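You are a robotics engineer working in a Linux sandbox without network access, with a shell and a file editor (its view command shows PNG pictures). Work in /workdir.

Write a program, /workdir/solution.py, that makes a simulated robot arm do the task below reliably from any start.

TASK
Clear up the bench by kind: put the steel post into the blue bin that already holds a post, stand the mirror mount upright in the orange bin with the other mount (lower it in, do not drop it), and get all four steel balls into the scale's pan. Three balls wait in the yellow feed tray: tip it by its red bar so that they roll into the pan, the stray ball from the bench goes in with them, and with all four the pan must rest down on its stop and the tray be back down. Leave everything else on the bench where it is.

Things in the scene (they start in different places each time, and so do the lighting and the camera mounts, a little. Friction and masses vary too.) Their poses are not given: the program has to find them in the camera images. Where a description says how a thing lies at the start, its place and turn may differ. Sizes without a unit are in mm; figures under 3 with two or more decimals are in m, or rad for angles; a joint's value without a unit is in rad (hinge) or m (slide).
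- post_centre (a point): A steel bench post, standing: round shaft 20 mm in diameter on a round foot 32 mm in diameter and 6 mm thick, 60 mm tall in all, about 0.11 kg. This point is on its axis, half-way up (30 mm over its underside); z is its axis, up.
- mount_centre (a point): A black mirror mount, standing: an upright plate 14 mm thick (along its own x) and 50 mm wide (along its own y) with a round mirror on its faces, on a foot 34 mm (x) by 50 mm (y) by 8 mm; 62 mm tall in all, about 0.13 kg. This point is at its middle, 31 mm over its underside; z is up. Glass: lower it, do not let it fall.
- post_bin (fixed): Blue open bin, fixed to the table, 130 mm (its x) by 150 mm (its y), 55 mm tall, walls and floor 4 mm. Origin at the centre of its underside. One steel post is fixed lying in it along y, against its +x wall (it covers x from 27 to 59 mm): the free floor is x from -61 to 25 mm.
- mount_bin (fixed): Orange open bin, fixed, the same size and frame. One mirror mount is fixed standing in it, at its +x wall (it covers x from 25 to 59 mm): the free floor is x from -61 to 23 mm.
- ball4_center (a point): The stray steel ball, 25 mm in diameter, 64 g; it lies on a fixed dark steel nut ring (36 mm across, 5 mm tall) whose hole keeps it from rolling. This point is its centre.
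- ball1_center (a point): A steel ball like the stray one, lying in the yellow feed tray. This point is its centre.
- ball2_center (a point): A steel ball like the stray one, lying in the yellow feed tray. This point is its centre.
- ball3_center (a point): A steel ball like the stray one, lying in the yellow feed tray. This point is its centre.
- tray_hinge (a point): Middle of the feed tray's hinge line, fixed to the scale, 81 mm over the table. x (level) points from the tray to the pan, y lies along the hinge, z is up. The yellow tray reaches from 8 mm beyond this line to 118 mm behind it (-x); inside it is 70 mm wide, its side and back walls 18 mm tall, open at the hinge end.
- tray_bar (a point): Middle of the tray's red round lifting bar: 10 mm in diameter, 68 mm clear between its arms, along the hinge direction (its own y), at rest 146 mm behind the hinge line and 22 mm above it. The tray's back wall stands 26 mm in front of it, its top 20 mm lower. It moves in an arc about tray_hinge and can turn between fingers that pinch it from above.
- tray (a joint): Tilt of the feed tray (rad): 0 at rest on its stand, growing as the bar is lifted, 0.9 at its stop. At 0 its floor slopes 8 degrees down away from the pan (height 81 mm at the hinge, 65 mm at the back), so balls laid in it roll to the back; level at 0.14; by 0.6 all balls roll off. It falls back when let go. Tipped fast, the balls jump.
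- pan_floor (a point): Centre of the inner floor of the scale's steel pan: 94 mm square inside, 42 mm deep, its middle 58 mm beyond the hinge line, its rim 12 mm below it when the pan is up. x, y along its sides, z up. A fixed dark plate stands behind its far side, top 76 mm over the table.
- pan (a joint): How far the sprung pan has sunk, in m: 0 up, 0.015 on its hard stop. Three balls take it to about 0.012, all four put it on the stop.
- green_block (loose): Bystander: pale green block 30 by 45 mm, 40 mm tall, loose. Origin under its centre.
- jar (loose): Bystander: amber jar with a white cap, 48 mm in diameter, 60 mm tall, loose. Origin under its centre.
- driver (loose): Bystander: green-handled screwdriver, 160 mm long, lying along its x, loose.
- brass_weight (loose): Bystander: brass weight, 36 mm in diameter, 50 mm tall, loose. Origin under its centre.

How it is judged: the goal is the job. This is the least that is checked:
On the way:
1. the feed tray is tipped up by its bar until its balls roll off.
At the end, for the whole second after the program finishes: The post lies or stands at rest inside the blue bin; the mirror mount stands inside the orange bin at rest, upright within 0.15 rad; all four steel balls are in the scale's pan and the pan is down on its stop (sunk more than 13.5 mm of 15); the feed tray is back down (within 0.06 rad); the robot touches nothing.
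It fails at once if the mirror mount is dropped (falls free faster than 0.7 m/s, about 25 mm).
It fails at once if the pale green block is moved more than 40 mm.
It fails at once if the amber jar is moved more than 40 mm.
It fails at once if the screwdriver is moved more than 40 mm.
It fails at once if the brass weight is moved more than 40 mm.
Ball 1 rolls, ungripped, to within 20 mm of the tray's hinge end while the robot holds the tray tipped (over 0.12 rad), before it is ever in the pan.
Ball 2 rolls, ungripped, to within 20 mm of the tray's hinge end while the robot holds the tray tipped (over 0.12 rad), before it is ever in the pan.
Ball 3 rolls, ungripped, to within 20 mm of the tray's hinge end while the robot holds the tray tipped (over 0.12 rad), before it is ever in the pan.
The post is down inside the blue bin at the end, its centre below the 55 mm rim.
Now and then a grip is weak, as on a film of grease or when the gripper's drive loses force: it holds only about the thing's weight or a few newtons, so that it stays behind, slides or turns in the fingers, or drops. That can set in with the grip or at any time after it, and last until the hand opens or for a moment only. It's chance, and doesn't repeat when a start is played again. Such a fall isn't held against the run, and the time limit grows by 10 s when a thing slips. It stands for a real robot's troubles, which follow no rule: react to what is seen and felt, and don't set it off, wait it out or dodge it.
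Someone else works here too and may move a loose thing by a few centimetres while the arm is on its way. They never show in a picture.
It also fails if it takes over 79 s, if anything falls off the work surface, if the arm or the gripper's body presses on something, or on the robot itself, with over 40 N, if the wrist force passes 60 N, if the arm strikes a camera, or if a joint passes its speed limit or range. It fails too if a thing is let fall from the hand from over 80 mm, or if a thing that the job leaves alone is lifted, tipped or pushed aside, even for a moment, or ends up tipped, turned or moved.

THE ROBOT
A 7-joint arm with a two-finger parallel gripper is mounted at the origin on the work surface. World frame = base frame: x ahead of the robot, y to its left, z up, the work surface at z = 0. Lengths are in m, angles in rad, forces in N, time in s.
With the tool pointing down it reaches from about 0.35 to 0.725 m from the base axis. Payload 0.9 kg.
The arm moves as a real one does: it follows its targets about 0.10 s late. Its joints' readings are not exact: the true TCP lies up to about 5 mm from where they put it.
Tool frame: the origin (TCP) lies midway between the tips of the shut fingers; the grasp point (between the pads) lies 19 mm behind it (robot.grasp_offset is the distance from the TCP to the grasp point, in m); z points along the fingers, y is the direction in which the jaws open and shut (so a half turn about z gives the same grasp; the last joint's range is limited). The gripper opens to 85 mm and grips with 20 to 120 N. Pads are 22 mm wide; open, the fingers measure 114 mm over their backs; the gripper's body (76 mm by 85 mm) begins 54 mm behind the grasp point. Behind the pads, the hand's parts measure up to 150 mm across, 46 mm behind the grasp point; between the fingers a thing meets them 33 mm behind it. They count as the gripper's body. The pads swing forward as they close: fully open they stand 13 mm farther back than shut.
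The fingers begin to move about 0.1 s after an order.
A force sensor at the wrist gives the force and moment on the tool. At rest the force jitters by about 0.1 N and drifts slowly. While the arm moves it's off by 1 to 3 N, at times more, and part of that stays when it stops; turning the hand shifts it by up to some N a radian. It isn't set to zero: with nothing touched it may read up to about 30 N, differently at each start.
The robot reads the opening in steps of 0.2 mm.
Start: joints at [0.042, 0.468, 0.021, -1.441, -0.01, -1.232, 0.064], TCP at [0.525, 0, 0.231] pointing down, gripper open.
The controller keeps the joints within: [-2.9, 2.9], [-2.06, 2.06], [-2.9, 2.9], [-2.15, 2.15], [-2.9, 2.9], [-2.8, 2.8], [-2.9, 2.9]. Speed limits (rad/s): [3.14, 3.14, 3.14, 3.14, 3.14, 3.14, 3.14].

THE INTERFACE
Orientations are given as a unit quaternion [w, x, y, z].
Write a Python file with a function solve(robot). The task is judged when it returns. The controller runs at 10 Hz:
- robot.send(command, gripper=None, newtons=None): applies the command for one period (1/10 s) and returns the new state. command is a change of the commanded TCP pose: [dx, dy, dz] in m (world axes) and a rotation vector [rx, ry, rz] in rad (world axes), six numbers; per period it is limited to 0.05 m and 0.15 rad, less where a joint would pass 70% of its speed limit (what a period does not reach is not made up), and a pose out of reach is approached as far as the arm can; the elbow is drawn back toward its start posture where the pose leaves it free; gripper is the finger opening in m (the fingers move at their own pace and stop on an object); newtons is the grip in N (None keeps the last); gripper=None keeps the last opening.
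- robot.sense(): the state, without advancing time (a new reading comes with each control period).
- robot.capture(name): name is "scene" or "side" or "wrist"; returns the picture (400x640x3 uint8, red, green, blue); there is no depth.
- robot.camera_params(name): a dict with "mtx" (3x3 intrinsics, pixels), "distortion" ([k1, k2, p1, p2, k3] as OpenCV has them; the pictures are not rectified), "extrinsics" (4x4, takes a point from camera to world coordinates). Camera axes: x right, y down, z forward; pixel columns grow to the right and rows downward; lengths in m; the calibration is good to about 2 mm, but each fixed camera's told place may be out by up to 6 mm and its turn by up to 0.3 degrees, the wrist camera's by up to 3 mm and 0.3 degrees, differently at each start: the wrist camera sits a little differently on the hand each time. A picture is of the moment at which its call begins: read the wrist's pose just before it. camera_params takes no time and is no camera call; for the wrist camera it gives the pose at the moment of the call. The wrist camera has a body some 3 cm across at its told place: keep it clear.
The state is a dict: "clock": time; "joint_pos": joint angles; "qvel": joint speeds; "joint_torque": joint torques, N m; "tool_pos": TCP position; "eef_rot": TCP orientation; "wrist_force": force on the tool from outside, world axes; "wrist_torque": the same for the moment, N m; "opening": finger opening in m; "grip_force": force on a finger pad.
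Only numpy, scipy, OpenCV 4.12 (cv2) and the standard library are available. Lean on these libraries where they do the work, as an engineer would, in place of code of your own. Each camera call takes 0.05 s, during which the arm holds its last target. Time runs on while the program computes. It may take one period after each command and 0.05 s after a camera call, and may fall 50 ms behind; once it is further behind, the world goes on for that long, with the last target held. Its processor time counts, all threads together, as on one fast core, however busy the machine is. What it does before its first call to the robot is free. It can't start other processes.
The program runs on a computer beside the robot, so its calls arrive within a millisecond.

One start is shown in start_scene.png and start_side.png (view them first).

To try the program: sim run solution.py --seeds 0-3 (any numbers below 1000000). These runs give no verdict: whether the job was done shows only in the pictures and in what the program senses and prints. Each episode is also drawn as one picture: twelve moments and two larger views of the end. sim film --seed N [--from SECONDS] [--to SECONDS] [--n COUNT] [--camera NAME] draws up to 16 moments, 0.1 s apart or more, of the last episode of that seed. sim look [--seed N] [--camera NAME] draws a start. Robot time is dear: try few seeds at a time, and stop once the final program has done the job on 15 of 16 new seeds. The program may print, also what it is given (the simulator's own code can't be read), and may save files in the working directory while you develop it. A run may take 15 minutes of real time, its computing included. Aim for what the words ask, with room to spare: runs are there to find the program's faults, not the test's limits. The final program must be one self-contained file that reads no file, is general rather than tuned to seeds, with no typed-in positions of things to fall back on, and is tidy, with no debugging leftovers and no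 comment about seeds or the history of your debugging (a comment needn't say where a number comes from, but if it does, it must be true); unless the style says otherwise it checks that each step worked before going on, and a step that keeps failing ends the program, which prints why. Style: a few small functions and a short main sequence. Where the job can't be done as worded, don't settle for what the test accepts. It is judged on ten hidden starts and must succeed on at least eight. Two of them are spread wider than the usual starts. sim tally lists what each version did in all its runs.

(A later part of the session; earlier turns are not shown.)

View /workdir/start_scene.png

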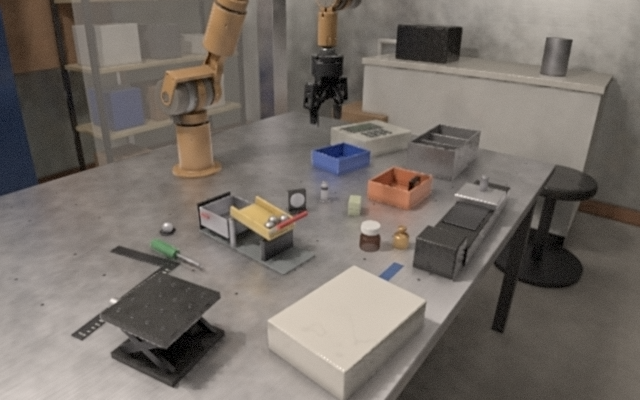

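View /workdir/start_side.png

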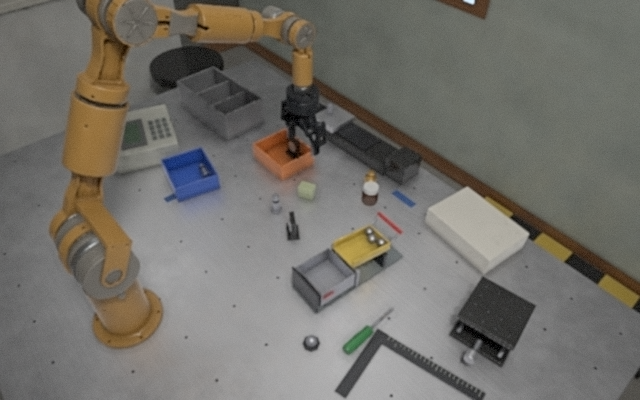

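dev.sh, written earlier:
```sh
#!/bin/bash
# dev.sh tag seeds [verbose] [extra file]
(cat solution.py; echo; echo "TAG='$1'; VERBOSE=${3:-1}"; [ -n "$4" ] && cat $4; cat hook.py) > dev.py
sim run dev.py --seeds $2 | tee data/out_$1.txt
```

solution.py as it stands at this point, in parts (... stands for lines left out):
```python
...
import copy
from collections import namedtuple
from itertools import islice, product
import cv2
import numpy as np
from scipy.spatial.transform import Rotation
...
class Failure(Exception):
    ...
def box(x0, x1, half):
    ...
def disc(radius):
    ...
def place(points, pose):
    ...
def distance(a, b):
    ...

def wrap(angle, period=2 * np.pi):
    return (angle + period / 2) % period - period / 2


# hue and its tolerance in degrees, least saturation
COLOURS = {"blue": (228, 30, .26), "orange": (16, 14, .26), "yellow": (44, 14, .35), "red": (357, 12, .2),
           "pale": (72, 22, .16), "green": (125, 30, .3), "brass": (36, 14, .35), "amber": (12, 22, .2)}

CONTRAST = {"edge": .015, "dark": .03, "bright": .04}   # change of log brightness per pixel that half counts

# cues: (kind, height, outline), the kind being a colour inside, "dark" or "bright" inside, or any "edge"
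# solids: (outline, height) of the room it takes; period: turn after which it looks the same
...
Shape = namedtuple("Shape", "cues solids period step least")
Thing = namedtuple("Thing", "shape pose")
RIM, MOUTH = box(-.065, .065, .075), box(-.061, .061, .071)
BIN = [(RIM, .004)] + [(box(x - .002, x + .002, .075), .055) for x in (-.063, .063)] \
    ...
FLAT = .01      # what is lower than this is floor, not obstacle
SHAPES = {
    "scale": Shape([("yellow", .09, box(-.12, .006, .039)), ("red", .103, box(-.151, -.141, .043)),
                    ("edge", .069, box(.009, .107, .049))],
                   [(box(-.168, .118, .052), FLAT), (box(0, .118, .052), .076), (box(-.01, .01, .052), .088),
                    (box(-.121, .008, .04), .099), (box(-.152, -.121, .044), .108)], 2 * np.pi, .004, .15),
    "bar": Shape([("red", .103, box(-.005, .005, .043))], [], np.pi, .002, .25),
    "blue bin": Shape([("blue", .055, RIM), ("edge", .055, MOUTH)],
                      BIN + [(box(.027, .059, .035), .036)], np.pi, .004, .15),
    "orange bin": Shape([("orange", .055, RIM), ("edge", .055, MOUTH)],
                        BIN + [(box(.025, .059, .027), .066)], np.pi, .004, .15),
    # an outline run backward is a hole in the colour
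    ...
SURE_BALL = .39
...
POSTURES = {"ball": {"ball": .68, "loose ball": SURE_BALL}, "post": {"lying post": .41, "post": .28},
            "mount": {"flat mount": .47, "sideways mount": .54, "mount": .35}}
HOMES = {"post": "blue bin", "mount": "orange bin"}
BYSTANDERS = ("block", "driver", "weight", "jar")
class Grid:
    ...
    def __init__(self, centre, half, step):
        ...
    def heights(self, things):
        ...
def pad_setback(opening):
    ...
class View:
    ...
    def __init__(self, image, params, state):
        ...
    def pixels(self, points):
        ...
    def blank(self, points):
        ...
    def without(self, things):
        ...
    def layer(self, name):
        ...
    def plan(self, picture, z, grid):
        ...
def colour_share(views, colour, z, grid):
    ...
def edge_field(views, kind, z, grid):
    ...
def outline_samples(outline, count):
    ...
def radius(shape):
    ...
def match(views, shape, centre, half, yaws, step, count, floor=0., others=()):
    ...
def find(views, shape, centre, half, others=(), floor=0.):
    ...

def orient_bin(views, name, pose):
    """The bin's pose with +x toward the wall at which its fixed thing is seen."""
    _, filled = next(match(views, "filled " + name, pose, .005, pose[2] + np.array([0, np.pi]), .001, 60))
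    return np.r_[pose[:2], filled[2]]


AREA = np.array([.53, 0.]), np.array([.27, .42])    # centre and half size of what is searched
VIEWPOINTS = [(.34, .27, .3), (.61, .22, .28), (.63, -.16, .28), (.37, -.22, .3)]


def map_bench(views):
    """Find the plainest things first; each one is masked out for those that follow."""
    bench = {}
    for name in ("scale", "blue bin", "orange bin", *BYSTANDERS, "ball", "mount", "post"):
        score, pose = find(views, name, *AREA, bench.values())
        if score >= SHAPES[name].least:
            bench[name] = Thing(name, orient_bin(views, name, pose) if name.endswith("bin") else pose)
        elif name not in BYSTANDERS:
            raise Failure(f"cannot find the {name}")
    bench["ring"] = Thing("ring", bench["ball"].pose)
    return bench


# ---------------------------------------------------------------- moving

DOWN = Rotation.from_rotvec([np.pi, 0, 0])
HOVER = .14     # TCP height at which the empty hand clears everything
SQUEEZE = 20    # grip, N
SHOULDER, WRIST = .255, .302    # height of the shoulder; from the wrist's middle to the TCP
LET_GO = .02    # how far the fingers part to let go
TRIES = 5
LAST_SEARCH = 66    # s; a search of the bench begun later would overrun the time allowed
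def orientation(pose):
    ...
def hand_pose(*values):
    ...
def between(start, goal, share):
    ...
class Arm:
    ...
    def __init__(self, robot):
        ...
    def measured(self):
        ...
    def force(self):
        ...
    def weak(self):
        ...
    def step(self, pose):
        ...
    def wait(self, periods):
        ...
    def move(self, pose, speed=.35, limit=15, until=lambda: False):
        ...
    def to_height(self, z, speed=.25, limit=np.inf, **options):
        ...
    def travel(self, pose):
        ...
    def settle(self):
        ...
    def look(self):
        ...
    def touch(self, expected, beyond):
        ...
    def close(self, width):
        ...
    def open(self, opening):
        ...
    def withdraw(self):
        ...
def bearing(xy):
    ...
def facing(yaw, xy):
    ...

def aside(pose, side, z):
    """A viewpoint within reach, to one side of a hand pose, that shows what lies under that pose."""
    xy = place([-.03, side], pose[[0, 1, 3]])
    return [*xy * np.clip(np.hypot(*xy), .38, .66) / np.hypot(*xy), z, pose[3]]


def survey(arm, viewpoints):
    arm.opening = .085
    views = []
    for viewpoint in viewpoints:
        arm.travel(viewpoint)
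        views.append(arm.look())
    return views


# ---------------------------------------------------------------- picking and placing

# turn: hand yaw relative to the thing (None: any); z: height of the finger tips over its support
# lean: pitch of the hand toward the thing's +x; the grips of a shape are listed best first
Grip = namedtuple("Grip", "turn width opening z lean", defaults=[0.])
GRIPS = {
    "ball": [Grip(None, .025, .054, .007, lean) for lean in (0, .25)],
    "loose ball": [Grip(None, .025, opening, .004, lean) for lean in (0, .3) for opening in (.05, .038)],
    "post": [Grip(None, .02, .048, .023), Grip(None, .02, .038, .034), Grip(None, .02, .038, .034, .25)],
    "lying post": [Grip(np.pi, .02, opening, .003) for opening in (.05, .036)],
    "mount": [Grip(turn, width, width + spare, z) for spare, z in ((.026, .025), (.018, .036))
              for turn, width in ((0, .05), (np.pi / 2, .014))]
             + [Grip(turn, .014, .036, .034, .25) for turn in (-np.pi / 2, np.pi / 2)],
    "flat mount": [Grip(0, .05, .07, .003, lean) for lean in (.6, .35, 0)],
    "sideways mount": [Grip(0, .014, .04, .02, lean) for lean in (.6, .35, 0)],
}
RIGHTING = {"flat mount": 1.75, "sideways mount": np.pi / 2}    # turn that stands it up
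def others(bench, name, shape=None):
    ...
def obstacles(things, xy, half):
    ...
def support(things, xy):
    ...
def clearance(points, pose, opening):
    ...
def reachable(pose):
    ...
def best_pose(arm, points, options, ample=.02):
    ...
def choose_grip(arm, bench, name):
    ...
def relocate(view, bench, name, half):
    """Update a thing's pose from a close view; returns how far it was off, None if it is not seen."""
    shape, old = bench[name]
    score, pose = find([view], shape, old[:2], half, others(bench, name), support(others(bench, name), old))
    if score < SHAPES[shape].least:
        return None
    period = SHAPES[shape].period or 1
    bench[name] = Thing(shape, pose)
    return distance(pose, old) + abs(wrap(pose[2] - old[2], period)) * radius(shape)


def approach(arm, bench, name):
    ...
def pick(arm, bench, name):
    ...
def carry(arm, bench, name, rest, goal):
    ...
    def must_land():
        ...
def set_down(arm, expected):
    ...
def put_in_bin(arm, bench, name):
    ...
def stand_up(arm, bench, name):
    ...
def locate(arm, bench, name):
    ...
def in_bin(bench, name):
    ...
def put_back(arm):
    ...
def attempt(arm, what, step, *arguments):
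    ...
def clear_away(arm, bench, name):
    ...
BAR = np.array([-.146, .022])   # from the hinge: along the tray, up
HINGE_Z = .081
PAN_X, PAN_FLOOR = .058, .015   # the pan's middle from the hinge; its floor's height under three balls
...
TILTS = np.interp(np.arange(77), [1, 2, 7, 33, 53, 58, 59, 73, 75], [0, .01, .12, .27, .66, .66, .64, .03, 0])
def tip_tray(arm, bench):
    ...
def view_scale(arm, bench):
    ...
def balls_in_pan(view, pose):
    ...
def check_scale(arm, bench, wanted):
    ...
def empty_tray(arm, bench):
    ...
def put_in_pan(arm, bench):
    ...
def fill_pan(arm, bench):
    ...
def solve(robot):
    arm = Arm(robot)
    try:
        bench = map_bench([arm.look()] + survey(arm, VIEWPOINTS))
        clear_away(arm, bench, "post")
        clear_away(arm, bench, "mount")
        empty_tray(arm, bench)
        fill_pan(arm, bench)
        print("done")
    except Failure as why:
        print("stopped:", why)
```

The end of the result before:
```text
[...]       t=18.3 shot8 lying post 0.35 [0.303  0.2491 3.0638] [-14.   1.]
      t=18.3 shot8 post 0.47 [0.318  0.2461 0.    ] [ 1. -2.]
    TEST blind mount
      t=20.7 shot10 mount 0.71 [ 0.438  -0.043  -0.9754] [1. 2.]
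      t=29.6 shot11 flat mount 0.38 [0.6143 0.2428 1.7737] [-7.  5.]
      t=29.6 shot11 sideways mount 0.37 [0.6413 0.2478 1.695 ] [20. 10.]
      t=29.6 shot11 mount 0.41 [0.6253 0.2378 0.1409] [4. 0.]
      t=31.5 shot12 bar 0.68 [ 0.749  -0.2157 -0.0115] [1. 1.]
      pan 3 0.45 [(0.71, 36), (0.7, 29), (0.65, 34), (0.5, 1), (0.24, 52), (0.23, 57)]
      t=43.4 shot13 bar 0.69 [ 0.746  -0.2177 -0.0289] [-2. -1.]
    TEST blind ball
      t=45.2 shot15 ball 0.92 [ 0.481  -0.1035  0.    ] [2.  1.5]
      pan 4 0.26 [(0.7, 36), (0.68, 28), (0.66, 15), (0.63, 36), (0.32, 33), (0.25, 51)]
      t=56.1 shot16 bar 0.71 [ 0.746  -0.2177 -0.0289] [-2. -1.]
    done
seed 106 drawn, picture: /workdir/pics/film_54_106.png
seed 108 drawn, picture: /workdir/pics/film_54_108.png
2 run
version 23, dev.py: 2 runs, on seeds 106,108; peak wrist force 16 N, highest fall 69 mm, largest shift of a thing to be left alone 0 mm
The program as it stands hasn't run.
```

```bash
cd /workdir && awk 'length>120' solution.py; md5sum solution.py; sim run solution.py --seeds 110-113; sim tally | tail -1
```

```text
cf4a339ebc6c5b0196c5869f8b90acb9  solution.py
seed 110: ran (63.32 s, 0.97 s of it while the program computed)
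  peaks (forces smoothed over 0.04 s; joint_speed as a share of its limit): {'wrist_N': 19.35, 'joint_speed': 0.5}
  printed:
    mount: the grip went weak
    done
seed 111: ran (54.37 s, 0.87 s of it while the program computed)
  peaks (forces smoothed over 0.04 s; joint_speed as a share of its limit): {'wrist_N': 11.89, 'joint_speed': 0.37}
  printed:
    done
seed 112: ran (56.44 s, 0.84 s of it while the program computed)
  peaks (forces smoothed over 0.04 s; joint_speed as a share of its limit): {'wrist_N': 14.98, 'joint_speed': 0.46}
  printed:
    done
seed 113: ran (54.39 s, 0.84 s of it while the program computed)
  peaks (forces smoothed over 0.04 s; joint_speed as a share of its limit): {'wrist_N': 14.31, 'joint_speed': 0.48}
  printed:
    done
seed 110 drawn, picture: /workdir/pics/film_58_110.png
seed 111 drawn, picture: /workdir/pics/film_58_111.png
seed 112 drawn, picture: /workdir/pics/film_58_112.png
seed 113 drawn, picture: /workdir/pics/film_58_113.png
4 run
version 24, solution.py as it stands: 4 runs, on seeds 110-113; peak wrist force 19 N, highest fall 75 mm, largest shift of a thing to be left alone 0 mm
```

```bash
cd /workdir && sim run solution.py --seeds 114-117; sim tally | tail -1; cat > ends.py <<'E'
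import cv2,sys,glob,numpy as np
T=[]
for s in sys.argv[1:]:
    f=max(glob.glob(f'pics/film_*_{s}.png'),key=lambda f:int(f.split('_')[1]))
    im=cv2.imread(f)
    a=im[705:935,0:450]; b=im[790:1090,700:1100]
    t=np.vstack([cv2.resize(a,(500,256)),cv2.resize(b,(500,375),interpolation=cv2.INTER_CUBIC)])
    t=(255*(t/255.)**.8).astype(np.uint8); cv2.putText(t,s,(5,25),0,.8,(0,255,255),2); T.append(t)
cv2.imwrite('m.png',np.vstack([np.hstack(T[i:i+4]) for i in range(0,len(T),4)]))
E
python3 ends.py 110 111 112 113 114 115 116 117
```

View /workdir/m.png

```text
seed 114: ran (61.27 s, 1.12 s of it while the program computed)
  peaks (forces smoothed over 0.04 s; joint_speed as a share of its limit): {'wrist_N': 22.65, 'joint_speed': 0.42}
  printed:
    post: the grip went weak
    done
seed 115: ran (66.28 s, 1.02 s of it while the program computed)
  peaks (forces smoothed over 0.04 s; joint_speed as a share of its limit): {'wrist_N': 21.23, 'joint_speed': 0.48}
  printed:
    post: the grip went weak
    post: the grip went weak
    done
seed 116: ran (55.75 s, 1.05 s of it while the program computed)
  peaks (forces smoothed over 0.04 s; joint_speed as a share of its limit): {'wrist_N': 19.47, 'joint_speed': 0.54}
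  printed:
    done
seed 117: ran (8.52 s, 1.07 s of it while the program computed)
  peaks (forces smoothed over 0.04 s; joint_speed as a share of its limit): {'wrist_N': 1.27, 'joint_speed': 0.35}; upsets: ['post was moved 29 mm at 0.6 s']
  printed:
    stopped: cannot find the post
seed 114 drawn, picture: /workdir/pics/film_62_114.png
seed 115 drawn, picture: /workdir/pics/film_62_115.png
seed 116 drawn, picture: /workdir/pics/film_62_116.png
seed 117 drawn, picture: /workdir/pics/film_62_117.png
4 run
version 24, solution.py as it stands: 8 runs, on seeds 110-117; peak wrist force 23 N, highest fall 75 mm, largest shift of a thing to be left alone 0 mm
```

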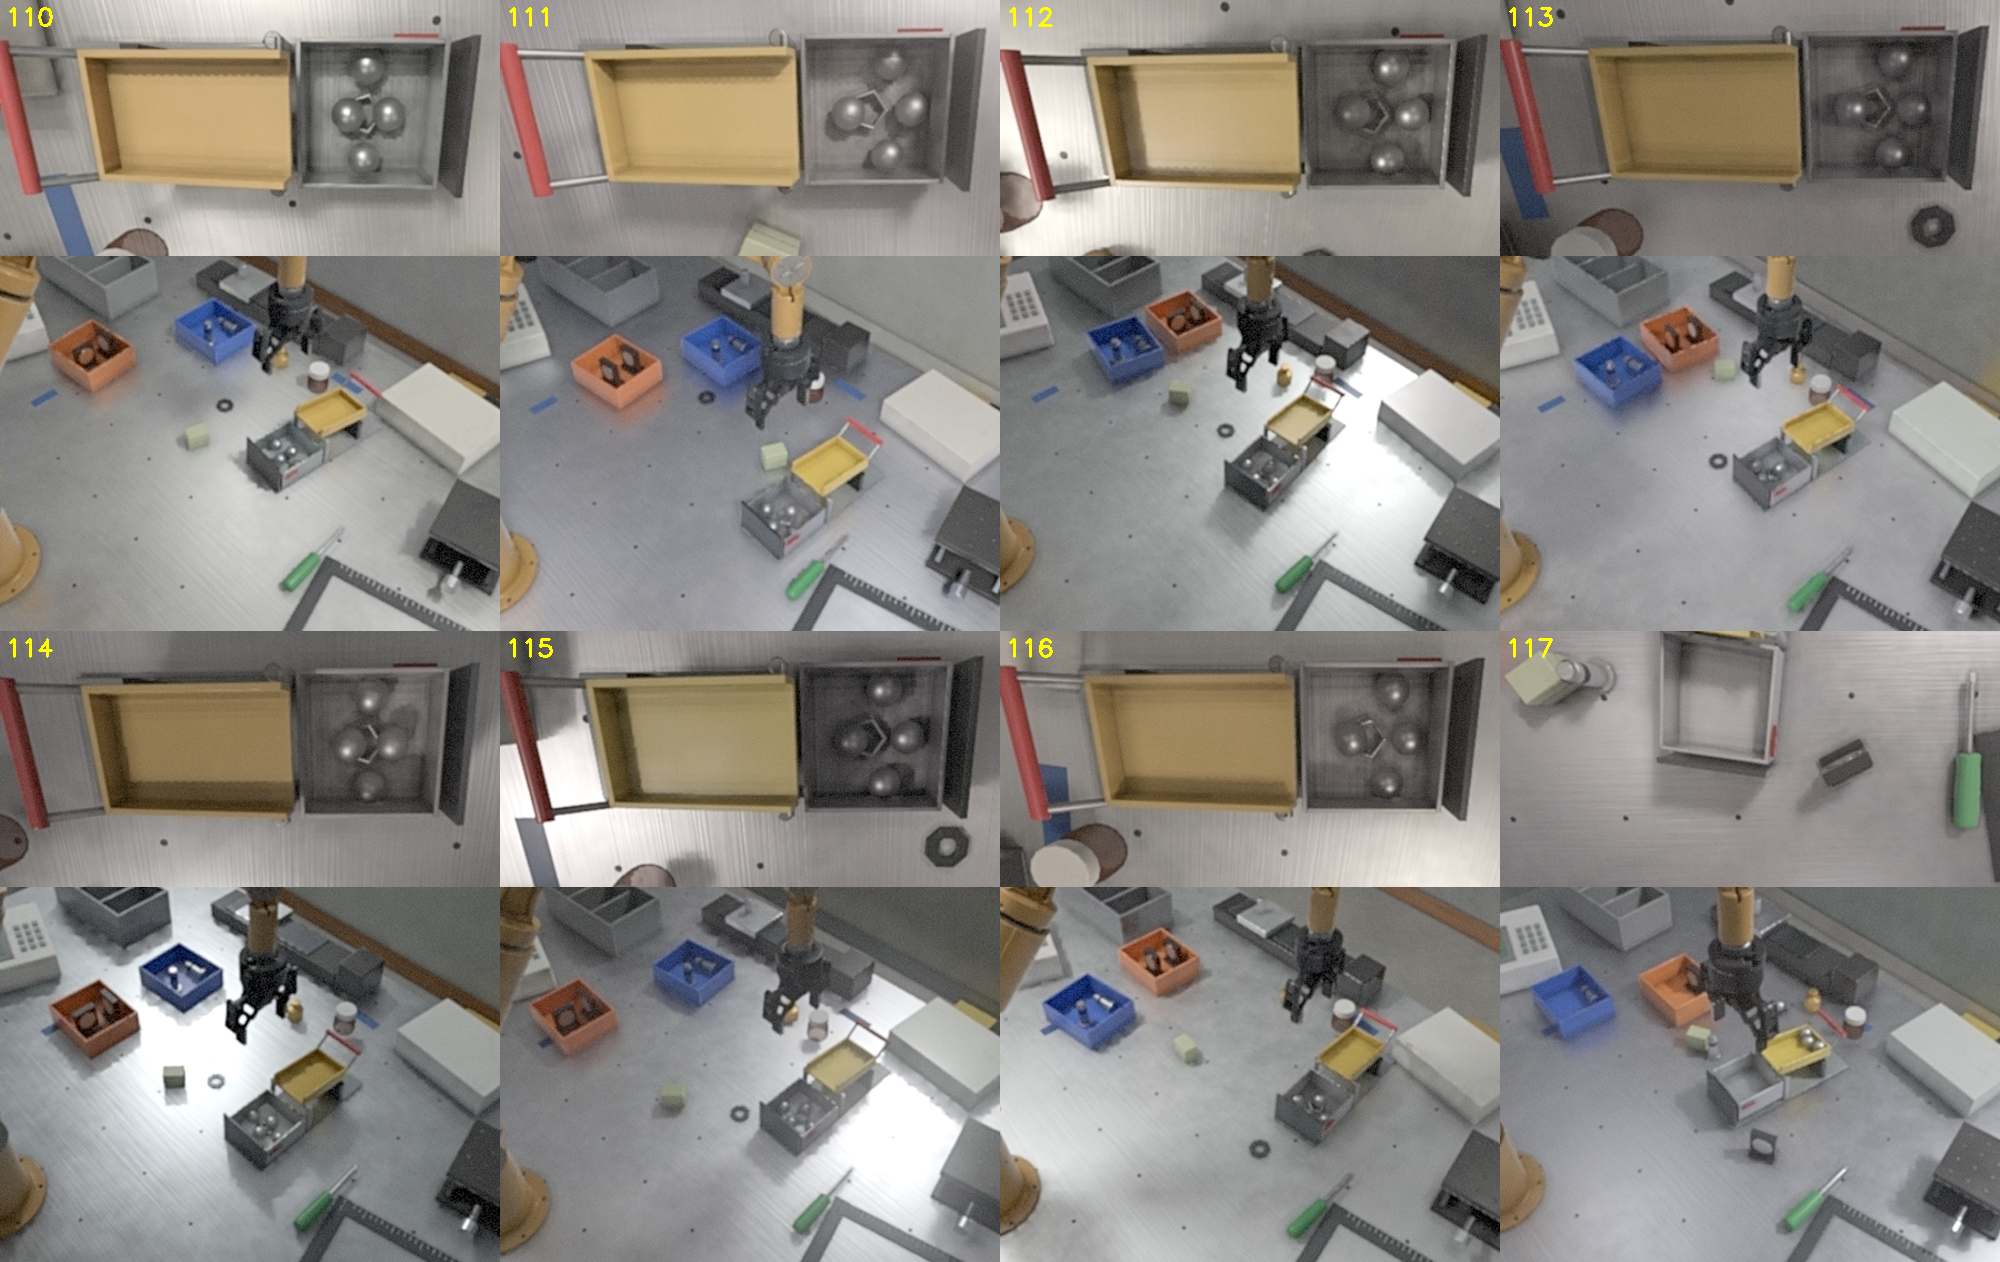

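```bash
cd /workdir && ./dev.sh o 117 1; cat > t15.py <<'E'
import pickle,glob
from solution import *
np.set_printoptions(precision=3,suppress=True)
L=pickle.load(open(glob.glob('data/run_o_*.pkl')[0],'rb'))
vs=[View(*s[1:]) for s in L['shots'][:5]]
x=L['finds'][-1]; oth=[Thing(*t) for t in x[5]]
blk=[t for t in oth if t.shape=='block'][0].pose
for name,V in [('all',vs),('1-4',vs[1:])]+[(i,[vs[i]]) for i in range(5)]:
    print(name,find(V,'post',*AREA,oth),find(V,'post',blk[:2],.07,oth),find(V,'post',blk[:2],.07,[t for t in oth if t.shape!='block']))
g=Grid(blk,.1,.0006); T=[]
for s,v in zip(L['shots'],vs):
    m=v.without(oth); t=v.plan(s[1],.03,g)[...,::-1].copy(); t[...,0][v.plan(m.seen,.03,g)<.5]=255; T.append(t)
cv2.imwrite('m.png',np.hstack(T))
E
python3 t15.py
```

View /workdir/m.png

```text
seed 117: ran (8.24 s, 0.79 s of it while the program computed)
  peaks (forces smoothed over 0.04 s; joint_speed as a share of its limit): {'wrist_N': 1.27, 'joint_speed': 0.35}; upsets: ['post was moved 29 mm at 0.6 s']
  printed:
    data/run_o_121925133.pkl
      t=6.2 shot4 scale 0.51 [ 0.523 -0.143  2.992] 
      t=6.3 shot4 blue bin 0.55 [ 0.341   0.321  -0.0594] 
      t=6.3 shot4 orange bin 0.57 [ 0.549   0.191  -0.0443] 
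      t=6.4 shot4 block 0.34 [0.483  0.041  0.4677] 
      t=6.4 shot4 driver 0.53 [ 0.37   -0.383   0.0101] 
      t=6.4 shot4 weight 0.60 [ 0.754 -0.037  0.   ] 
      t=6.5 shot4 jar 0.25 [ 0.762 -0.153  0.   ] 
      t=6.6 shot4 ball 0.71 [0.69   0.0065 0.    ] 
      t=6.8 shot4 mount 0.43 [ 0.401  -0.251   0.4758] 
      t=6.9 shot4 post 0.20 [ 0.736 -0.121  0.   ] 
    stopped: cannot find the post
seed 117 drawn, picture: /workdir/pics/film_63_117.png
1 run
all (0.2029264190948135, array([ 0.736, -0.121,  0.   ])) (0.20244365585852134, array([0.492, 0.002, 0.   ])) (0.20854546212500893, array([ 0.49 , -0.001,  0.   ]))
1-4 (0.25977684080539915, array([ 0.489, -0.001,  0.   ])) (0.25977684080539915, array([ 0.489, -0.001,  0.   ])) (0.2733617539049223, array([ 0.488, -0.002,  0.   ]))
0 (0.36822372710721857, array([ 0.482, -0.025,  0.   ])) (0.36822372710721857, array([ 0.482, -0.025,  0.   ])) (0.36822372710721857, array([ 0.482, -0.025,  0.   ]))
1 (0.21295618296950572, array([0.459, 0.253, 0.   ])) (0.21432480506140877, array([ 0.488, -0.001,  0.   ])) (0.2837952706392337, array([0.471, 0.061, 0.   ]))
2 (0.34731834947407775, array([0.494, 0.005, 0.   ])) (0.34731834947407775, array([0.494, 0.005, 0.   ])) (0.3305465650277876, array([0.494, 0.005, 0.   ]))
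3 (0.325297493502985, array([ 0.726, -0.119,  0.   ])) (0.23970249756500228, array([ 0.491, -0.005,  0.   ])) (0.2450041763010689, array([ 0.491, -0.005,  0.   ]))
4 (0.23343204984716312, array([ 0.362, -0.209,  0.   ])) (0.19655703505098973, array([ 0.486, -0.008,  0.   ])) (0.4969433528204225, array([ 0.488, -0.002,  0.   ]))
```

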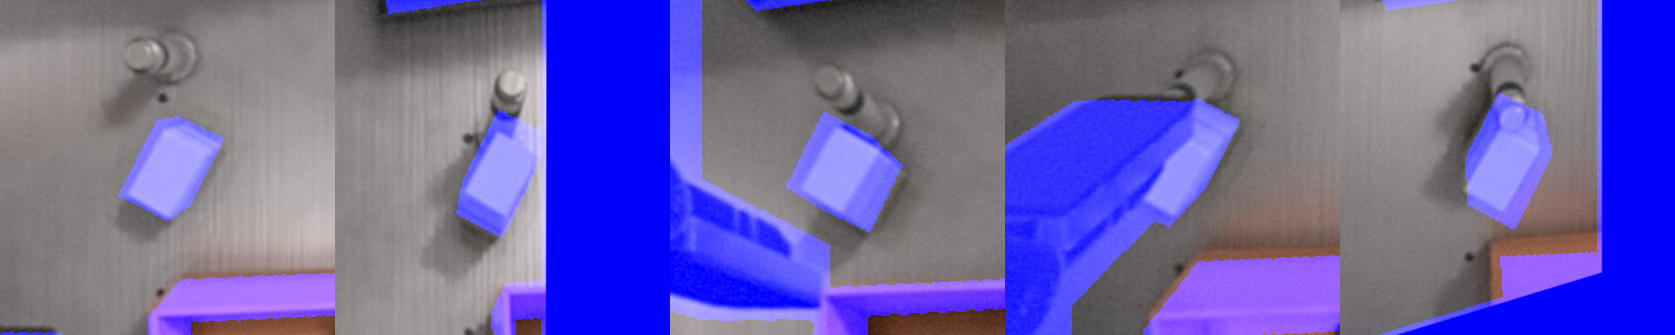

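```bash
cd /workdir && cat > t16.py <<'E'
import pickle,glob
from solution import *
for f in sorted(glob.glob('data/run_[d-o]_*.pkl')):
    L=pickle.load(open(f,'rb'))
    print(f[9:14],' '.join(f"{x[2][:5]} {x[-1][0]/SHAPES[x[2]].least:.1f}" for x in L['finds'][:10]))
E
python3 t16.py
```

```text
d_978 scale 2.9 blue  2.4 orang 3.0 block 0.9 drive 2.7 weigh 1.9 jar 1.7 ball 1.6 mount 1.8 post 1.7
d_979 scale 3.7 blue  4.2 orang 3.4 block 2.2 drive 2.5 weigh 1.9 jar 1.9 ball 1.7 mount 2.4 post 2.1
d_979 scale 3.5 blue  2.8 orang 2.3 block 2.3 drive 2.9 weigh 1.9 jar 1.7 ball 2.0 mount 1.4 post 1.2
d_979 scale 3.7 blue  2.6 orang 3.3 block 1.2 drive 3.0 weigh 1.7 jar 1.5 ball 1.9 mount 1.7 post 1.8
e_325 scale 2.9 blue  2.4 orang 3.0 block 0.9 drive 2.7 weigh 1.9 jar 1.7 ball 1.6 mount 1.8 post 1.5
f_326 scale 3.7 blue  3.1 orang 3.4 block 2.4 drive 2.5 weigh 2.2 jar 2.0 ball 2.0 mount 1.8 post 1.8
f_327 scale 3.4 blue  3.1 orang 2.1 block 1.7 drive 2.8 weigh 2.1 jar 1.6 ball 1.9 mount 2.3 post 1.5
g_663 scale 3.0 blue  3.0 orang 3.6 block 2.0 drive 2.6 weigh 1.8 jar 1.2 ball 1.8 mount 2.0 post 1.7
g_663 scale 3.4 blue  3.3 orang 3.5 block 2.6 drive 1.1 weigh 1.9 jar 1.2 ball 1.5 mount 1.3 post 1.3
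h_662 scale 3.0 blue  3.0 orang 4.1 block 2.0 drive 2.8 weigh 2.1 jar 2.2 ball 2.1 mount 2.2 post 2.2
i_682 scale 3.5 blue  3.5 orang 3.9 block 2.0 drive 3.0 weigh 1.8 jar 2.1 ball 1.8 mount 1.5 post 1.5
i_690 scale 3.2 blue  3.8 orang 4.1 block 1.9 drive 2.7 weigh 1.9 jar 1.8 ball 2.0 mount 1.8 post 1.8
i_697 scale 3.9 blue  4.5 orang 4.3 block 1.8 drive 3.2 weigh 1.6 jar 1.9 ball 1.8 mount 1.7 post 2.0
j_682 scale 3.7 blue  4.6 orang 3.6 block 1.8 drive 3.1 weigh 1.6 jar 1.9 ball 1.9 mount 2.1 post 1.8
k_544 scale 3.7 blue  3.8 orang 4.6 block 1.3 drive 3.1 weigh 1.5 jar 1.5 ball 1.9 mount 1.6 post 1.6
l_589 scale 3.2 blue  3.2 orang 3.4 block 1.8 drive 3.0 weigh 1.5 jar 1.2 ball 1.7 mount 1.6 post 1.8
l_589 scale 3.7 blue  4.0 orang 3.7 block 0.9 drive 1.2 weigh 1.7 jar 1.2 ball 1.9 mount 1.6 post 1.9
l_589 scale 3.8 blue  3.6 orang 4.0 block 1.5 drive 2.9 weigh 1.6 jar 1.5 ball 1.5 mount 1.9 post 2.0
l_590 scale 3.5 blue  3.2 orang 3.9 block 1.8 drive 2.8 weigh 1.6 jar 1.4 ball 2.0 mount 1.8 post 1.5
m_149 scale 3.4 blue  3.4 orang 4.8 block 1.5 drive 2.9 weigh 1.7 jar 2.0 ball 1.8 mount 1.7 post 1.8
m_149 scale 3.5 blue  3.8 orang 3.8 block 1.2 drive 2.8 weigh 1.6 jar 1.4 ball 1.8 mount 1.8 post 1.6
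n_338 scale 3.5 blue  3.4 orang 4.8 block 1.5 drive 2.9 weigh 1.7 jar 2.0 ball 1.8 mount 1.7 post 1.8
n_338 scale 3.5 blue  3.8 orang 3.8 block 1.2 drive 2.8 weigh 1.6 jar 1.4 ball 1.8 mount 1.8 post 1.6
o_121 scale 3.4 blue  3.7 orang 3.8 block 2.3 drive 2.7 weigh 1.7 jar 1.4 ball 1.8 mount 1.4 post 0.9
```

```bash
cd /workdir && cat > t17.py <<'E'
import pickle,glob
import solution as S
from solution import *
np.set_printoptions(precision=3,suppress=True)
T=[];seen=set()
for f in sorted(glob.glob('data/run_[d-o]_*.pkl')):
    L=pickle.load(open(f,'rb')); x=L['finds'][3]; key=tuple(L['finds'][0][-1][1].round(2))
    if key in seen: continue
    seen.add(key)
    oth=[Thing(*t) for t in x[5]]; out=[]
    for c in ((72,22,.16),(74,28,.16),(74,28,.12),(76,32,.1)):
        S.COLOURS['pale']=c
        vs=[View(*s[1:]) for s in L['shots'][:5]]
        s,p=find(vs,'block',*AREA,oth)
        s2,_=find(vs,'block',*AREA,oth+[Thing('jar',p),Thing('mount',p)])
        out.append(f"{s:.2f}/{s2:.2f} d{distance(p,x[-1][1])*1e3:.0f}")
    print(f[9:14],' | '.join(out))
    if x[-1][0]<.2:
        g=Grid(x[-1][1],.06,.0006); T.append(np.hstack([v.plan(s[1],.04,g)[...,::-1] for s,v in zip(L['shots'],vs)]))
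        print('   ',[v.hsv[tuple(v.pixels(np.array([[*x[-1][1][:2],.04]]))[0].astype(int).clip(0,[639,399])[::-1])][:2].round(2).tolist() for v in vs])
cv2.imwrite('m.png',np.vstack(T))
E
python3 t17.py | sed -E 's/(\.[0-9]{2})[0-9]+/\1/g'
```

View /workdir/m.png

```text
d_978 0.14/0.01 d0 | 0.14/0.01 d0 | 0.24/0.02 d2 | 0.27/0.02 d3
    [[76.12, 0.10], [72.51, 0.00], [77.52, 0.14], [85.41, 0.02], [67.33, 0.00]]
d_979 0.33/0.00 d0 | 0.34/0.00 d0 | 0.53/0.00 d1 | 0.56/0.00 d1
d_979 0.34/0.00 d0 | 0.34/0.00 d0 | 0.45/0.00 d2 | 0.44/0.00 d2
d_979 0.18/0.00 d0 | 0.18/0.00 d0 | 0.37/0.00 d2 | 0.46/0.00 d2
    [[64.37, 0.12], [63.56, 0.14], [52.86, 0.20], [195.69, 0.01], [51.63, 0.07]]
f_326 0.36/0.00 d0 | 0.36/0.00 d0 | 0.46/0.00 d1 | 0.40/0.00 d2
f_327 0.26/0.00 d0 | 0.26/0.00 d0 | 0.33/0.02 d6 | 0.33/0.04 d6
g_663 0.30/0.00 d0 | 0.30/0.00 d0 | 0.50/0.04 d1 | 0.48/0.04 d1
g_663 0.40/0.00 d0 | 0.40/0.00 d0 | 0.52/0.00 d1 | 0.48/0.00 d1
h_662 0.29/0.00 d0 | 0.29/0.00 d0 | 0.44/0.00 d2 | 0.47/0.00 d2
i_682 0.30/0.03 d0 | 0.30/0.04 d0 | 0.42/0.04 d3 | 0.44/0.05 d3
i_690 0.29/0.00 d0 | 0.29/0.00 d1 | 0.45/0.00 d1 | 0.47/0.00 d1
i_697 0.26/0.00 d0 | 0.26/0.00 d0 | 0.38/0.00 d1 | 0.40/0.00 d1
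j_682 0.26/0.00 d0 | 0.26/0.00 d0 | 0.35/0.00 d1 | 0.37/0.00 d1
l_589 0.27/0.00 d0 | 0.27/0.00 d0 | 0.33/0.00 d1 | 0.32/0.02 d2
l_589 0.14/0.00 d0 | 0.14/0.00 d0 | 0.23/0.00 d4 | 0.30/0.00 d4
    [[73.73, 0.12], [71.12, 0.10], [73.80, 0.10], [72.30, 0.15], [71.08, 0.15]]
l_589 0.22/0.00 d0 | 0.22/0.00 d0 | 0.33/0.00 d3 | 0.33/0.00 d2
l_590 0.28/0.00 d0 | 0.28/0.00 d0 | 0.40/0.00 d1 | 0.42/0.05 d1
m_149 0.22/0.00 d0 | 0.22/0.00 d0 | 0.34/0.00 d1 | 0.35/0.00 d1
m_149 0.17/0.00 d0 | 0.17/0.00 d0 | 0.34/0.00 d4 | 0.38/0.00 d4
    [[64.51, 0.11], [76.51, 0.0], [65.54, 0.11], [65.41, 0.12], [63.81, 0.14]]
o_121 0.34/0.00 d0 | 0.34/0.00 d0 | 0.32/0.00 d4 | 0.31/0.00 d3
```

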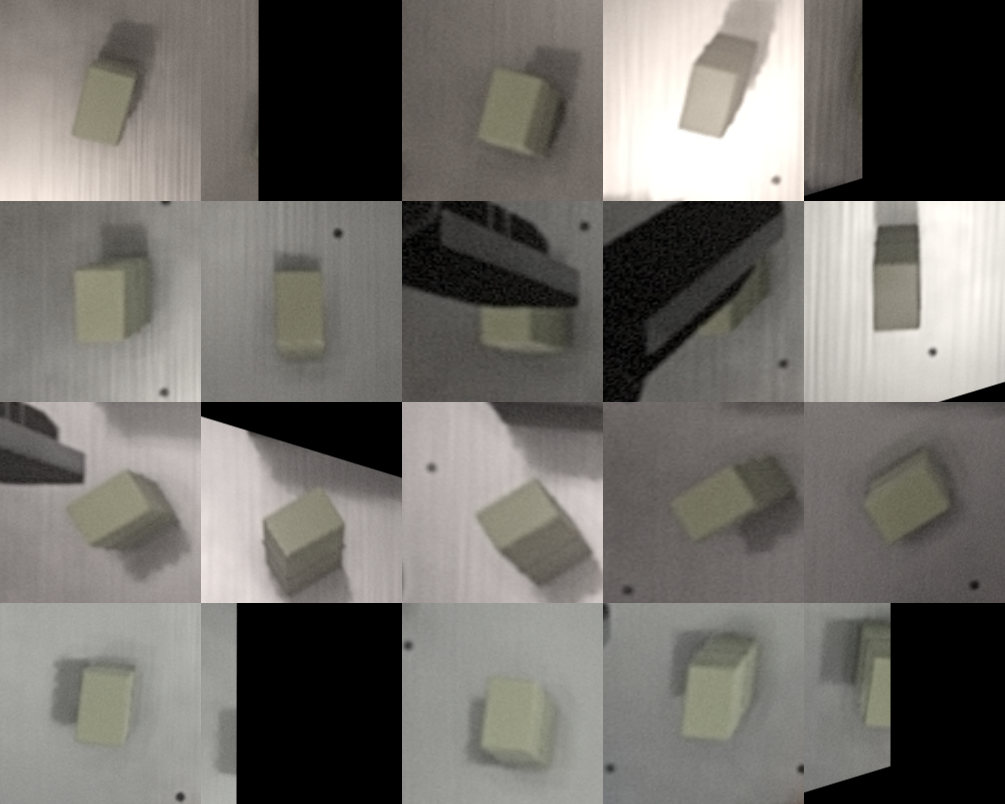

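```bash
cd /workdir && python3 - <<'E'
s=open('solution.py').read()
def r(a,b):
    global s
    assert s.count(a)==1,a
    s=s.replace(a,b)
r('"pale": (72, 22, .16)','"pale": (74, 28, .11)')
i=s.index('AREA = np.array'); j=s.index('# ---------------------------------------------------------------- moving')
s=s[:i]+s[j:]
r('''def survey(arm, viewpoints):''','''AREA = np.array([.53, 0.]), np.array([.27, .42])    # centre and half size of what is searched
VIEWPOINTS = [(.34, .27, .3), (.61, .22, .28), (.63, -.16, .28), (.37, -.22, .3)]
CLOSER = [(.48, -.2, .24), (.39, 0, .26), (.55, .06, .24)]


def survey(arm, viewpoints):''')
r('''        views.append(arm.look())
    return views
''','''        views.append(arm.look())
    return views


def map_bench(arm):
    """Find the plainest things first; each one is masked out for those that follow.
    At the first doubtful find, the oldest picture gives way to closer ones."""
    views, spare, bench = [arm.look()] + survey(arm, VIEWPOINTS), CLOSER, {}
    for name in ("scale", "blue bin", "orange bin", *BYSTANDERS, "ball", "mount", "post"):
        score, pose = find(views, name, *AREA, bench.values())
        if spare and score < SHAPES[name].least * (1 if name in BYSTANDERS else 1.25):
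            views, spare = views[1:] + survey(arm, spare), None
            score, pose = find(views, name, *AREA, bench.values())
        if score >= SHAPES[name].least:
            bench[name] = Thing(name, orient_bin(views, name, pose) if name.endswith("bin") else pose)
        elif name not in BYSTANDERS:
            raise Failure(f"cannot find the {name}")
    bench["ring"] = Thing("ring", bench["ball"].pose)
    return bench
''')
r("bench = map_bench([arm.look()] + survey(arm, VIEWPOINTS))","bench = map_bench(arm)")
open('solution.py','w').write(s)
E
cat > t18.py <<'E'
import pickle,glob
from solution import *
for f in sorted(glob.glob('data/run_[d-o]_*.pkl')):
    L=pickle.load(open(f,'rb')); out=[]
    for x in L['finds'][10:]:
        if np.isscalar(x[4]) and x[4]==.045:
            s,p=find([View(*L['shots'][x[0]-1][1:])],x[2],x[3],x[4],[Thing(*t) for t in x[5]],x[6])
            out.append(f"{x[2]} {s/SHAPES[x[2]].least:.1f} d{distance(p,x[3])*1e3:.0f}" if p is not None else x[2]+' -')
    print(f[9:14],' | '.join(out))
E
python3 t18.py; ./dev.sh p 117 1; sim tally | tail -2
```

```text
d_978 driver 3.7 d1 | driver 3.6 d1 | driver 3.7 d0 | driver 3.6 d0 | driver 3.6 d0
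d_979 mount 2.6 d2 | driver 3.2 d4 | block 2.5 d2
d_979 weight 1.2 d2
d_979 mount 2.1 d3
e_325 driver 3.6 d1
f_326 mount 1.9 d6 | mount 1.4 d5 | mount 1.6 d0
f_327 mount 2.8 d0 | mount 1.1 d3 | weight 2.0 d1 | mount 2.5 d5 | weight 2.4 d0 | mount 2.3 d0 | weight 1.9 d1 | mount 2.5 d1 | mount 2.4 d1
g_663 post 1.7 d1 | mount 2.1 d1
g_663 post 1.8 d4 | block 2.8 d2
h_662 mount 0.9 d4 | block 2.6 d1 | block 2.9 d11
i_682 block 2.0 d3 | mount 1.9 d2
i_690 weight 2.1 d1 | driver 3.3 d1
i_697 driver 3.3 d1 | block 3.9 d2
j_682 driver 3.7 d4 | block 3.6 d0 | block 4.0 d2
k_544 
l_589 weight 2.1 d1 | driver 3.4 d2 | block 2.2 d4
l_589 driver 1.2 d6
l_589 weight 2.2 d0 | jar 2.0 d2 | mount 1.0 d3 | weight 2.2 d1 | jar 1.8 d1 | block 2.6 d3
l_590 mount 1.8 d2 | block 1.6 d2
m_149 
m_149 
n_338 
n_338 
o_121 
seed 117: ran (60.3 s, 1.05 s of it while the program computed)
  peaks (forces smoothed over 0.04 s; joint_speed as a share of its limit): {'wrist_N': 15.44, 'joint_speed': 0.38}; upsets: ['post was moved 29 mm at 0.6 s']
  printed:
    data/run_p_232620845.pkl
      t=6.4 shot4 scale 0.51 [ 0.523 -0.143  2.992] 
      t=6.4 shot4 blue bin 0.55 [ 0.341   0.321  -0.0594] 
      t=6.5 shot4 orange bin 0.57 [ 0.549   0.191  -0.0443] 
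      t=6.5 shot4 block 0.31 [0.484  0.044  0.4677] 
      t=6.5 shot4 driver 0.53 [ 0.37   -0.383   0.0101] 
      t=6.5 shot4 weight 0.60 [ 0.754 -0.037  0.   ] 
      t=6.6 shot4 jar 0.25 [ 0.762 -0.153  0.   ] 
      t=6.7 shot4 ball 0.71 [0.69   0.0065 0.    ] 
      t=6.9 shot4 mount 0.43 [ 0.401  -0.251   0.4758] 
      t=7.1 shot4 post 0.20 [ 0.736 -0.121  0.   ] 
      t=10.4 shot7 post 0.34 [ 0.489 -0.002  0.   ] 
      t=11.9 shot8 block 0.30 [0.474  0.06   0.3845] [-10.  16.]
      t=11.9 shot8 post 0.47 [ 0.488 -0.002  0.   ] [-1.  0.]
      t=13.6 shot9 post 0.32 [ 0.486 -0.002  0.   ] [-2.  0.]
      t=21.5 shot10 lying post 0.27 [ 0.314   0.3251 -0.3668] [-8.  3.]
      t=21.5 shot10 post 0.50 [0.32   0.3201 0.    ] [-2. -2.]
      t=23.8 shot11 mount 0.70 [ 0.402  -0.25    0.4758] [1. 1.]
      t=24.6 shot12 mount 0.58 [ 0.403  -0.25    0.4758] [1. 0.]
      t=33.5 shot13 flat mount 0.33 [0.523  0.1978 1.5195] [-7.  6.]
      t=33.5 shot13 sideways mount 0.38 [0.528  0.1978 1.5996] [-2.  6.]
      t=33.5 shot13 mount 0.62 [ 0.53    0.1908 -0.0451] [ 0. -1.]
      t=35.4 shot14 bar 0.75 [ 0.6644 -0.1668 -0.1501] [-3. -2.]
      pan 3 0.56 [(0.66, 36), (0.55, 35), (0.54, 28), (0.46, 2), (0.31, 21), (0.26, 48)]
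      t=47.2 shot15 bar 0.67 [ 0.6614 -0.1628 -0.1501] [-6.  2.]
      t=48.5 shot16 weight 0.83 [ 0.754 -0.036  0.   ] [-0.  1.]
      t=48.5 shot16 ball 0.94 [0.69   0.0055 0.    ] [ 0. -1.]
      t=49.5 shot17 ball 0.77 [0.691  0.0045 0.    ] [ 1. -1.]
      pan 4 0.36 [(0.67, 37), (0.58, 12), (0.52, 30), (0.5, 34), (0.28, 9), (0.25, 49)]
      t=59.0 shot18 bar 0.67 [ 0.6614 -0.1628 -0.1501] [-6.  2.]
    done
seed 117 drawn, picture: /workdir/pics/film_64_117.png
1 run
version 26, dev.py: 1 runs, on seeds 117; peak wrist force 15 N, highest fall 78 mm, largest shift of a thing to be left alone 0 mm
The program as it stands hasn't run.
```

```bash
cd /workdir && cat > t18.py <<'E'
import pickle,glob
from solution import *
for f in sorted(glob.glob('data/run_[d-p]_*.pkl')):
    L=pickle.load(open(f,'rb')); out=[]
    for x in L['finds'][10:]:
        if np.isscalar(x[4]) and x[4]==.045 and x[2]!='driver':
            v=[View(*L['shots'][x[0]-1][1:])]
            s,p=find(v,x[2],x[3],x[4],[Thing(*t) for t in x[5]],x[6])
            s2,p2=find(v,x[2],x[3],x[4]); s3,_=find(v,x[2],x[3],.003); l=SHAPES[x[2]].least
            out.append(f"{x[2]} {s/l:.1f} d{distance(p,x[3])*1e3:.0f} un {s2/l:.1f} d{distance(p2,x[3])*1e3:.0f} old {s3/l:.1f}")
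    if out: print(f[9:14],' | '.join(out))
L=pickle.load(open(glob.glob('data/run_p_*.pkl')[0],'rb')); cv2.imwrite('m.png',np.hstack([L['shots'][i][1][...,::-1] for i in (8,9)]))
E
python3 t18.py
```

View /workdir/m.png

```text
d_979 mount 2.6 d2 un 2.6 d2 old 2.6 | block 2.5 d2 un 2.5 d2 old 2.5
d_979 weight 1.2 d2 un 1.2 d2 old 1.2
d_979 mount 2.1 d3 un 2.1 d3 old 2.1
f_326 mount 1.9 d6 un 1.9 d6 old 1.8 | mount 1.4 d5 un 1.4 d5 old 1.4 | mount 1.6 d0 un 1.6 d0 old 1.6
f_327 mount 2.8 d0 un 2.8 d0 old 2.8 | mount 1.1 d3 un 1.1 d3 old 1.1 | weight 2.0 d1 un 2.0 d1 old 2.0 | mount 2.5 d5 un 2.5 d5 old 2.5 | weight 2.4 d0 un 2.4 d0 old 2.4 | mount 2.3 d0 un 2.3 d0 old 2.3 | weight 1.9 d1 un 1.9 d1 old 1.9 | mount 2.5 d1 un 2.5 d1 old 2.5 | mount 2.4 d1 un 2.4 d1 old 2.4
g_663 post 1.7 d1 un 1.7 d1 old 1.7 | mount 2.1 d1 un 2.1 d1 old 2.1
g_663 post 1.8 d4 un 1.8 d4 old 1.8 | block 2.8 d2 un 2.8 d2 old 2.8
h_662 mount 0.9 d4 un 0.9 d4 old 0.9 | block 2.6 d1 un 2.6 d1 old 2.6 | block 2.9 d11 un 2.9 d11 old 2.0
i_682 block 2.0 d3 un 2.0 d3 old 2.0 | mount 1.9 d2 un 1.9 d2 old 1.9
i_690 weight 2.1 d1 un 2.1 d1 old 2.1
i_697 block 3.9 d2 un 3.9 d2 old 3.9
j_682 block 3.6 d0 un 3.6 d0 old 3.6 | block 4.0 d2 un 4.0 d2 old 4.0
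l_589 weight 2.1 d1 un 2.1 d1 old 2.1 | block 2.2 d4 un 2.2 d4 old 2.2
l_589 weight 2.2 d0 un 2.2 d0 old 2.2 | jar 2.0 d2 un 2.0 d2 old 2.0 | mount 1.0 d3 un 1.0 d3 old 1.0 | weight 2.2 d1 un 2.2 d1 old 2.2 | jar 1.8 d1 un 1.8 d1 old 1.8 | block 2.6 d3 un 2.6 d3 old 2.6
l_590 mount 1.8 d2 un 1.8 d2 old 1.8 | block 1.6 d2 un 1.6 d2 old 1.6
p_232 block 2.0 d19 un 2.3 d3 old 2.3 | weight 2.4 d1 un 2.4 d1 old 2.4
```

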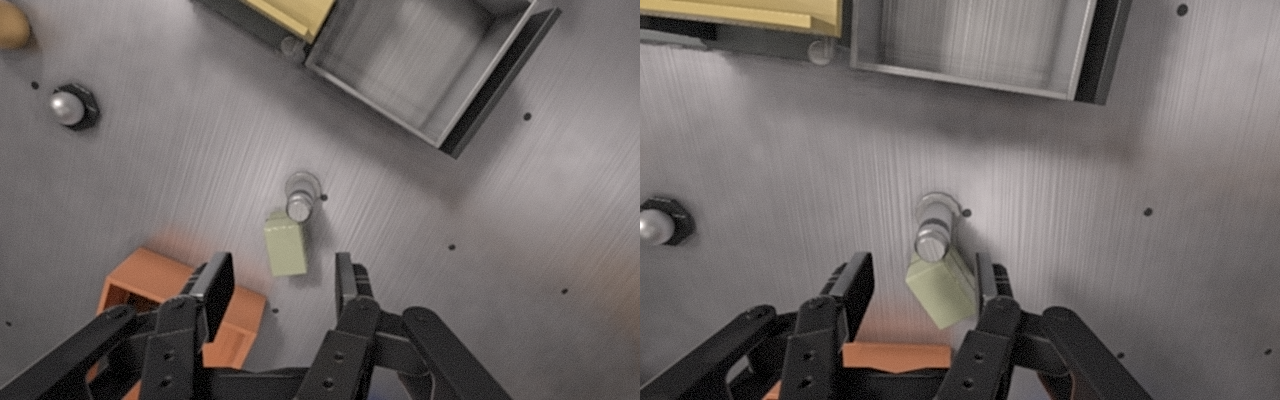

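```bash
cd /workdir && python3 - <<'E'
s=open('solution.py').read()
def r(a,b):
    global s
    assert s.count(a)==1,a
    s=s.replace(a,b)
r('''    score, pose = find([view], shape, old[:2], half, others(bench, name), support(others(bench, name), old))
''','''    things = [] if shape in BYSTANDERS else others(bench, name)    # their colours tell the bystanders apart
    score, pose = find([view], shape, old[:2], half, things, support(things, old))
''')
r('''    At the first doubtful find, the oldest picture gives way to closer ones."""
''','''    At the first doubtful find, the oldest picture gives way to closer ones."""
''')
open('solution.py','w').write(s)
E
awk 'length>120' solution.py; md5sum solution.py; sim run solution.py --seeds 118-121; sim tally | tail -1
```

```text
d7e7bbf49c0676b5f7811012bdcc5098  solution.py
seed 118: ran (54.78 s, 0.57 s of it while the program computed)
  peaks (forces smoothed over 0.04 s; joint_speed as a share of its limit): {'wrist_N': 18.82, 'joint_speed': 0.37}; upsets: ['post was moved 15 mm at 7.3 s']
  printed:
    done
seed 119: ran (56.62 s, 0.97 s of it while the program computed)
  peaks (forces smoothed over 0.04 s; joint_speed as a share of its limit): {'wrist_N': 20.05, 'joint_speed': 0.37}; upsets: ['post was moved 27 mm at 8.0 s']
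  printed:
    done
seed 120: ran (54.13 s, 0.82 s of it while the program computed)
  peaks (forces smoothed over 0.04 s; joint_speed as a share of its limit): {'wrist_N': 15.27, 'joint_speed': 0.37}
  printed:
    done
seed 121: ran (54.6 s, 0.5 s of it while the program computed)
  peaks (forces smoothed over 0.04 s; joint_speed as a share of its limit): {'wrist_N': 16.71, 'joint_speed': 0.43}; upsets: ['post was moved 15 mm at 7.2 s']
  printed:
    done
seed 118 drawn, picture: /workdir/pics/film_68_118.png
seed 119 drawn, picture: /workdir/pics/film_68_119.png
seed 120 drawn, picture: /workdir/pics/film_68_120.png
seed 121 drawn, picture: /workdir/pics/film_68_121.png
4 run
version 27, solution.py as it stands: 4 runs, on seeds 118-121; peak wrist force 20 N, highest fall 78 mm, largest shift of a thing to be left alone 0 mm
```

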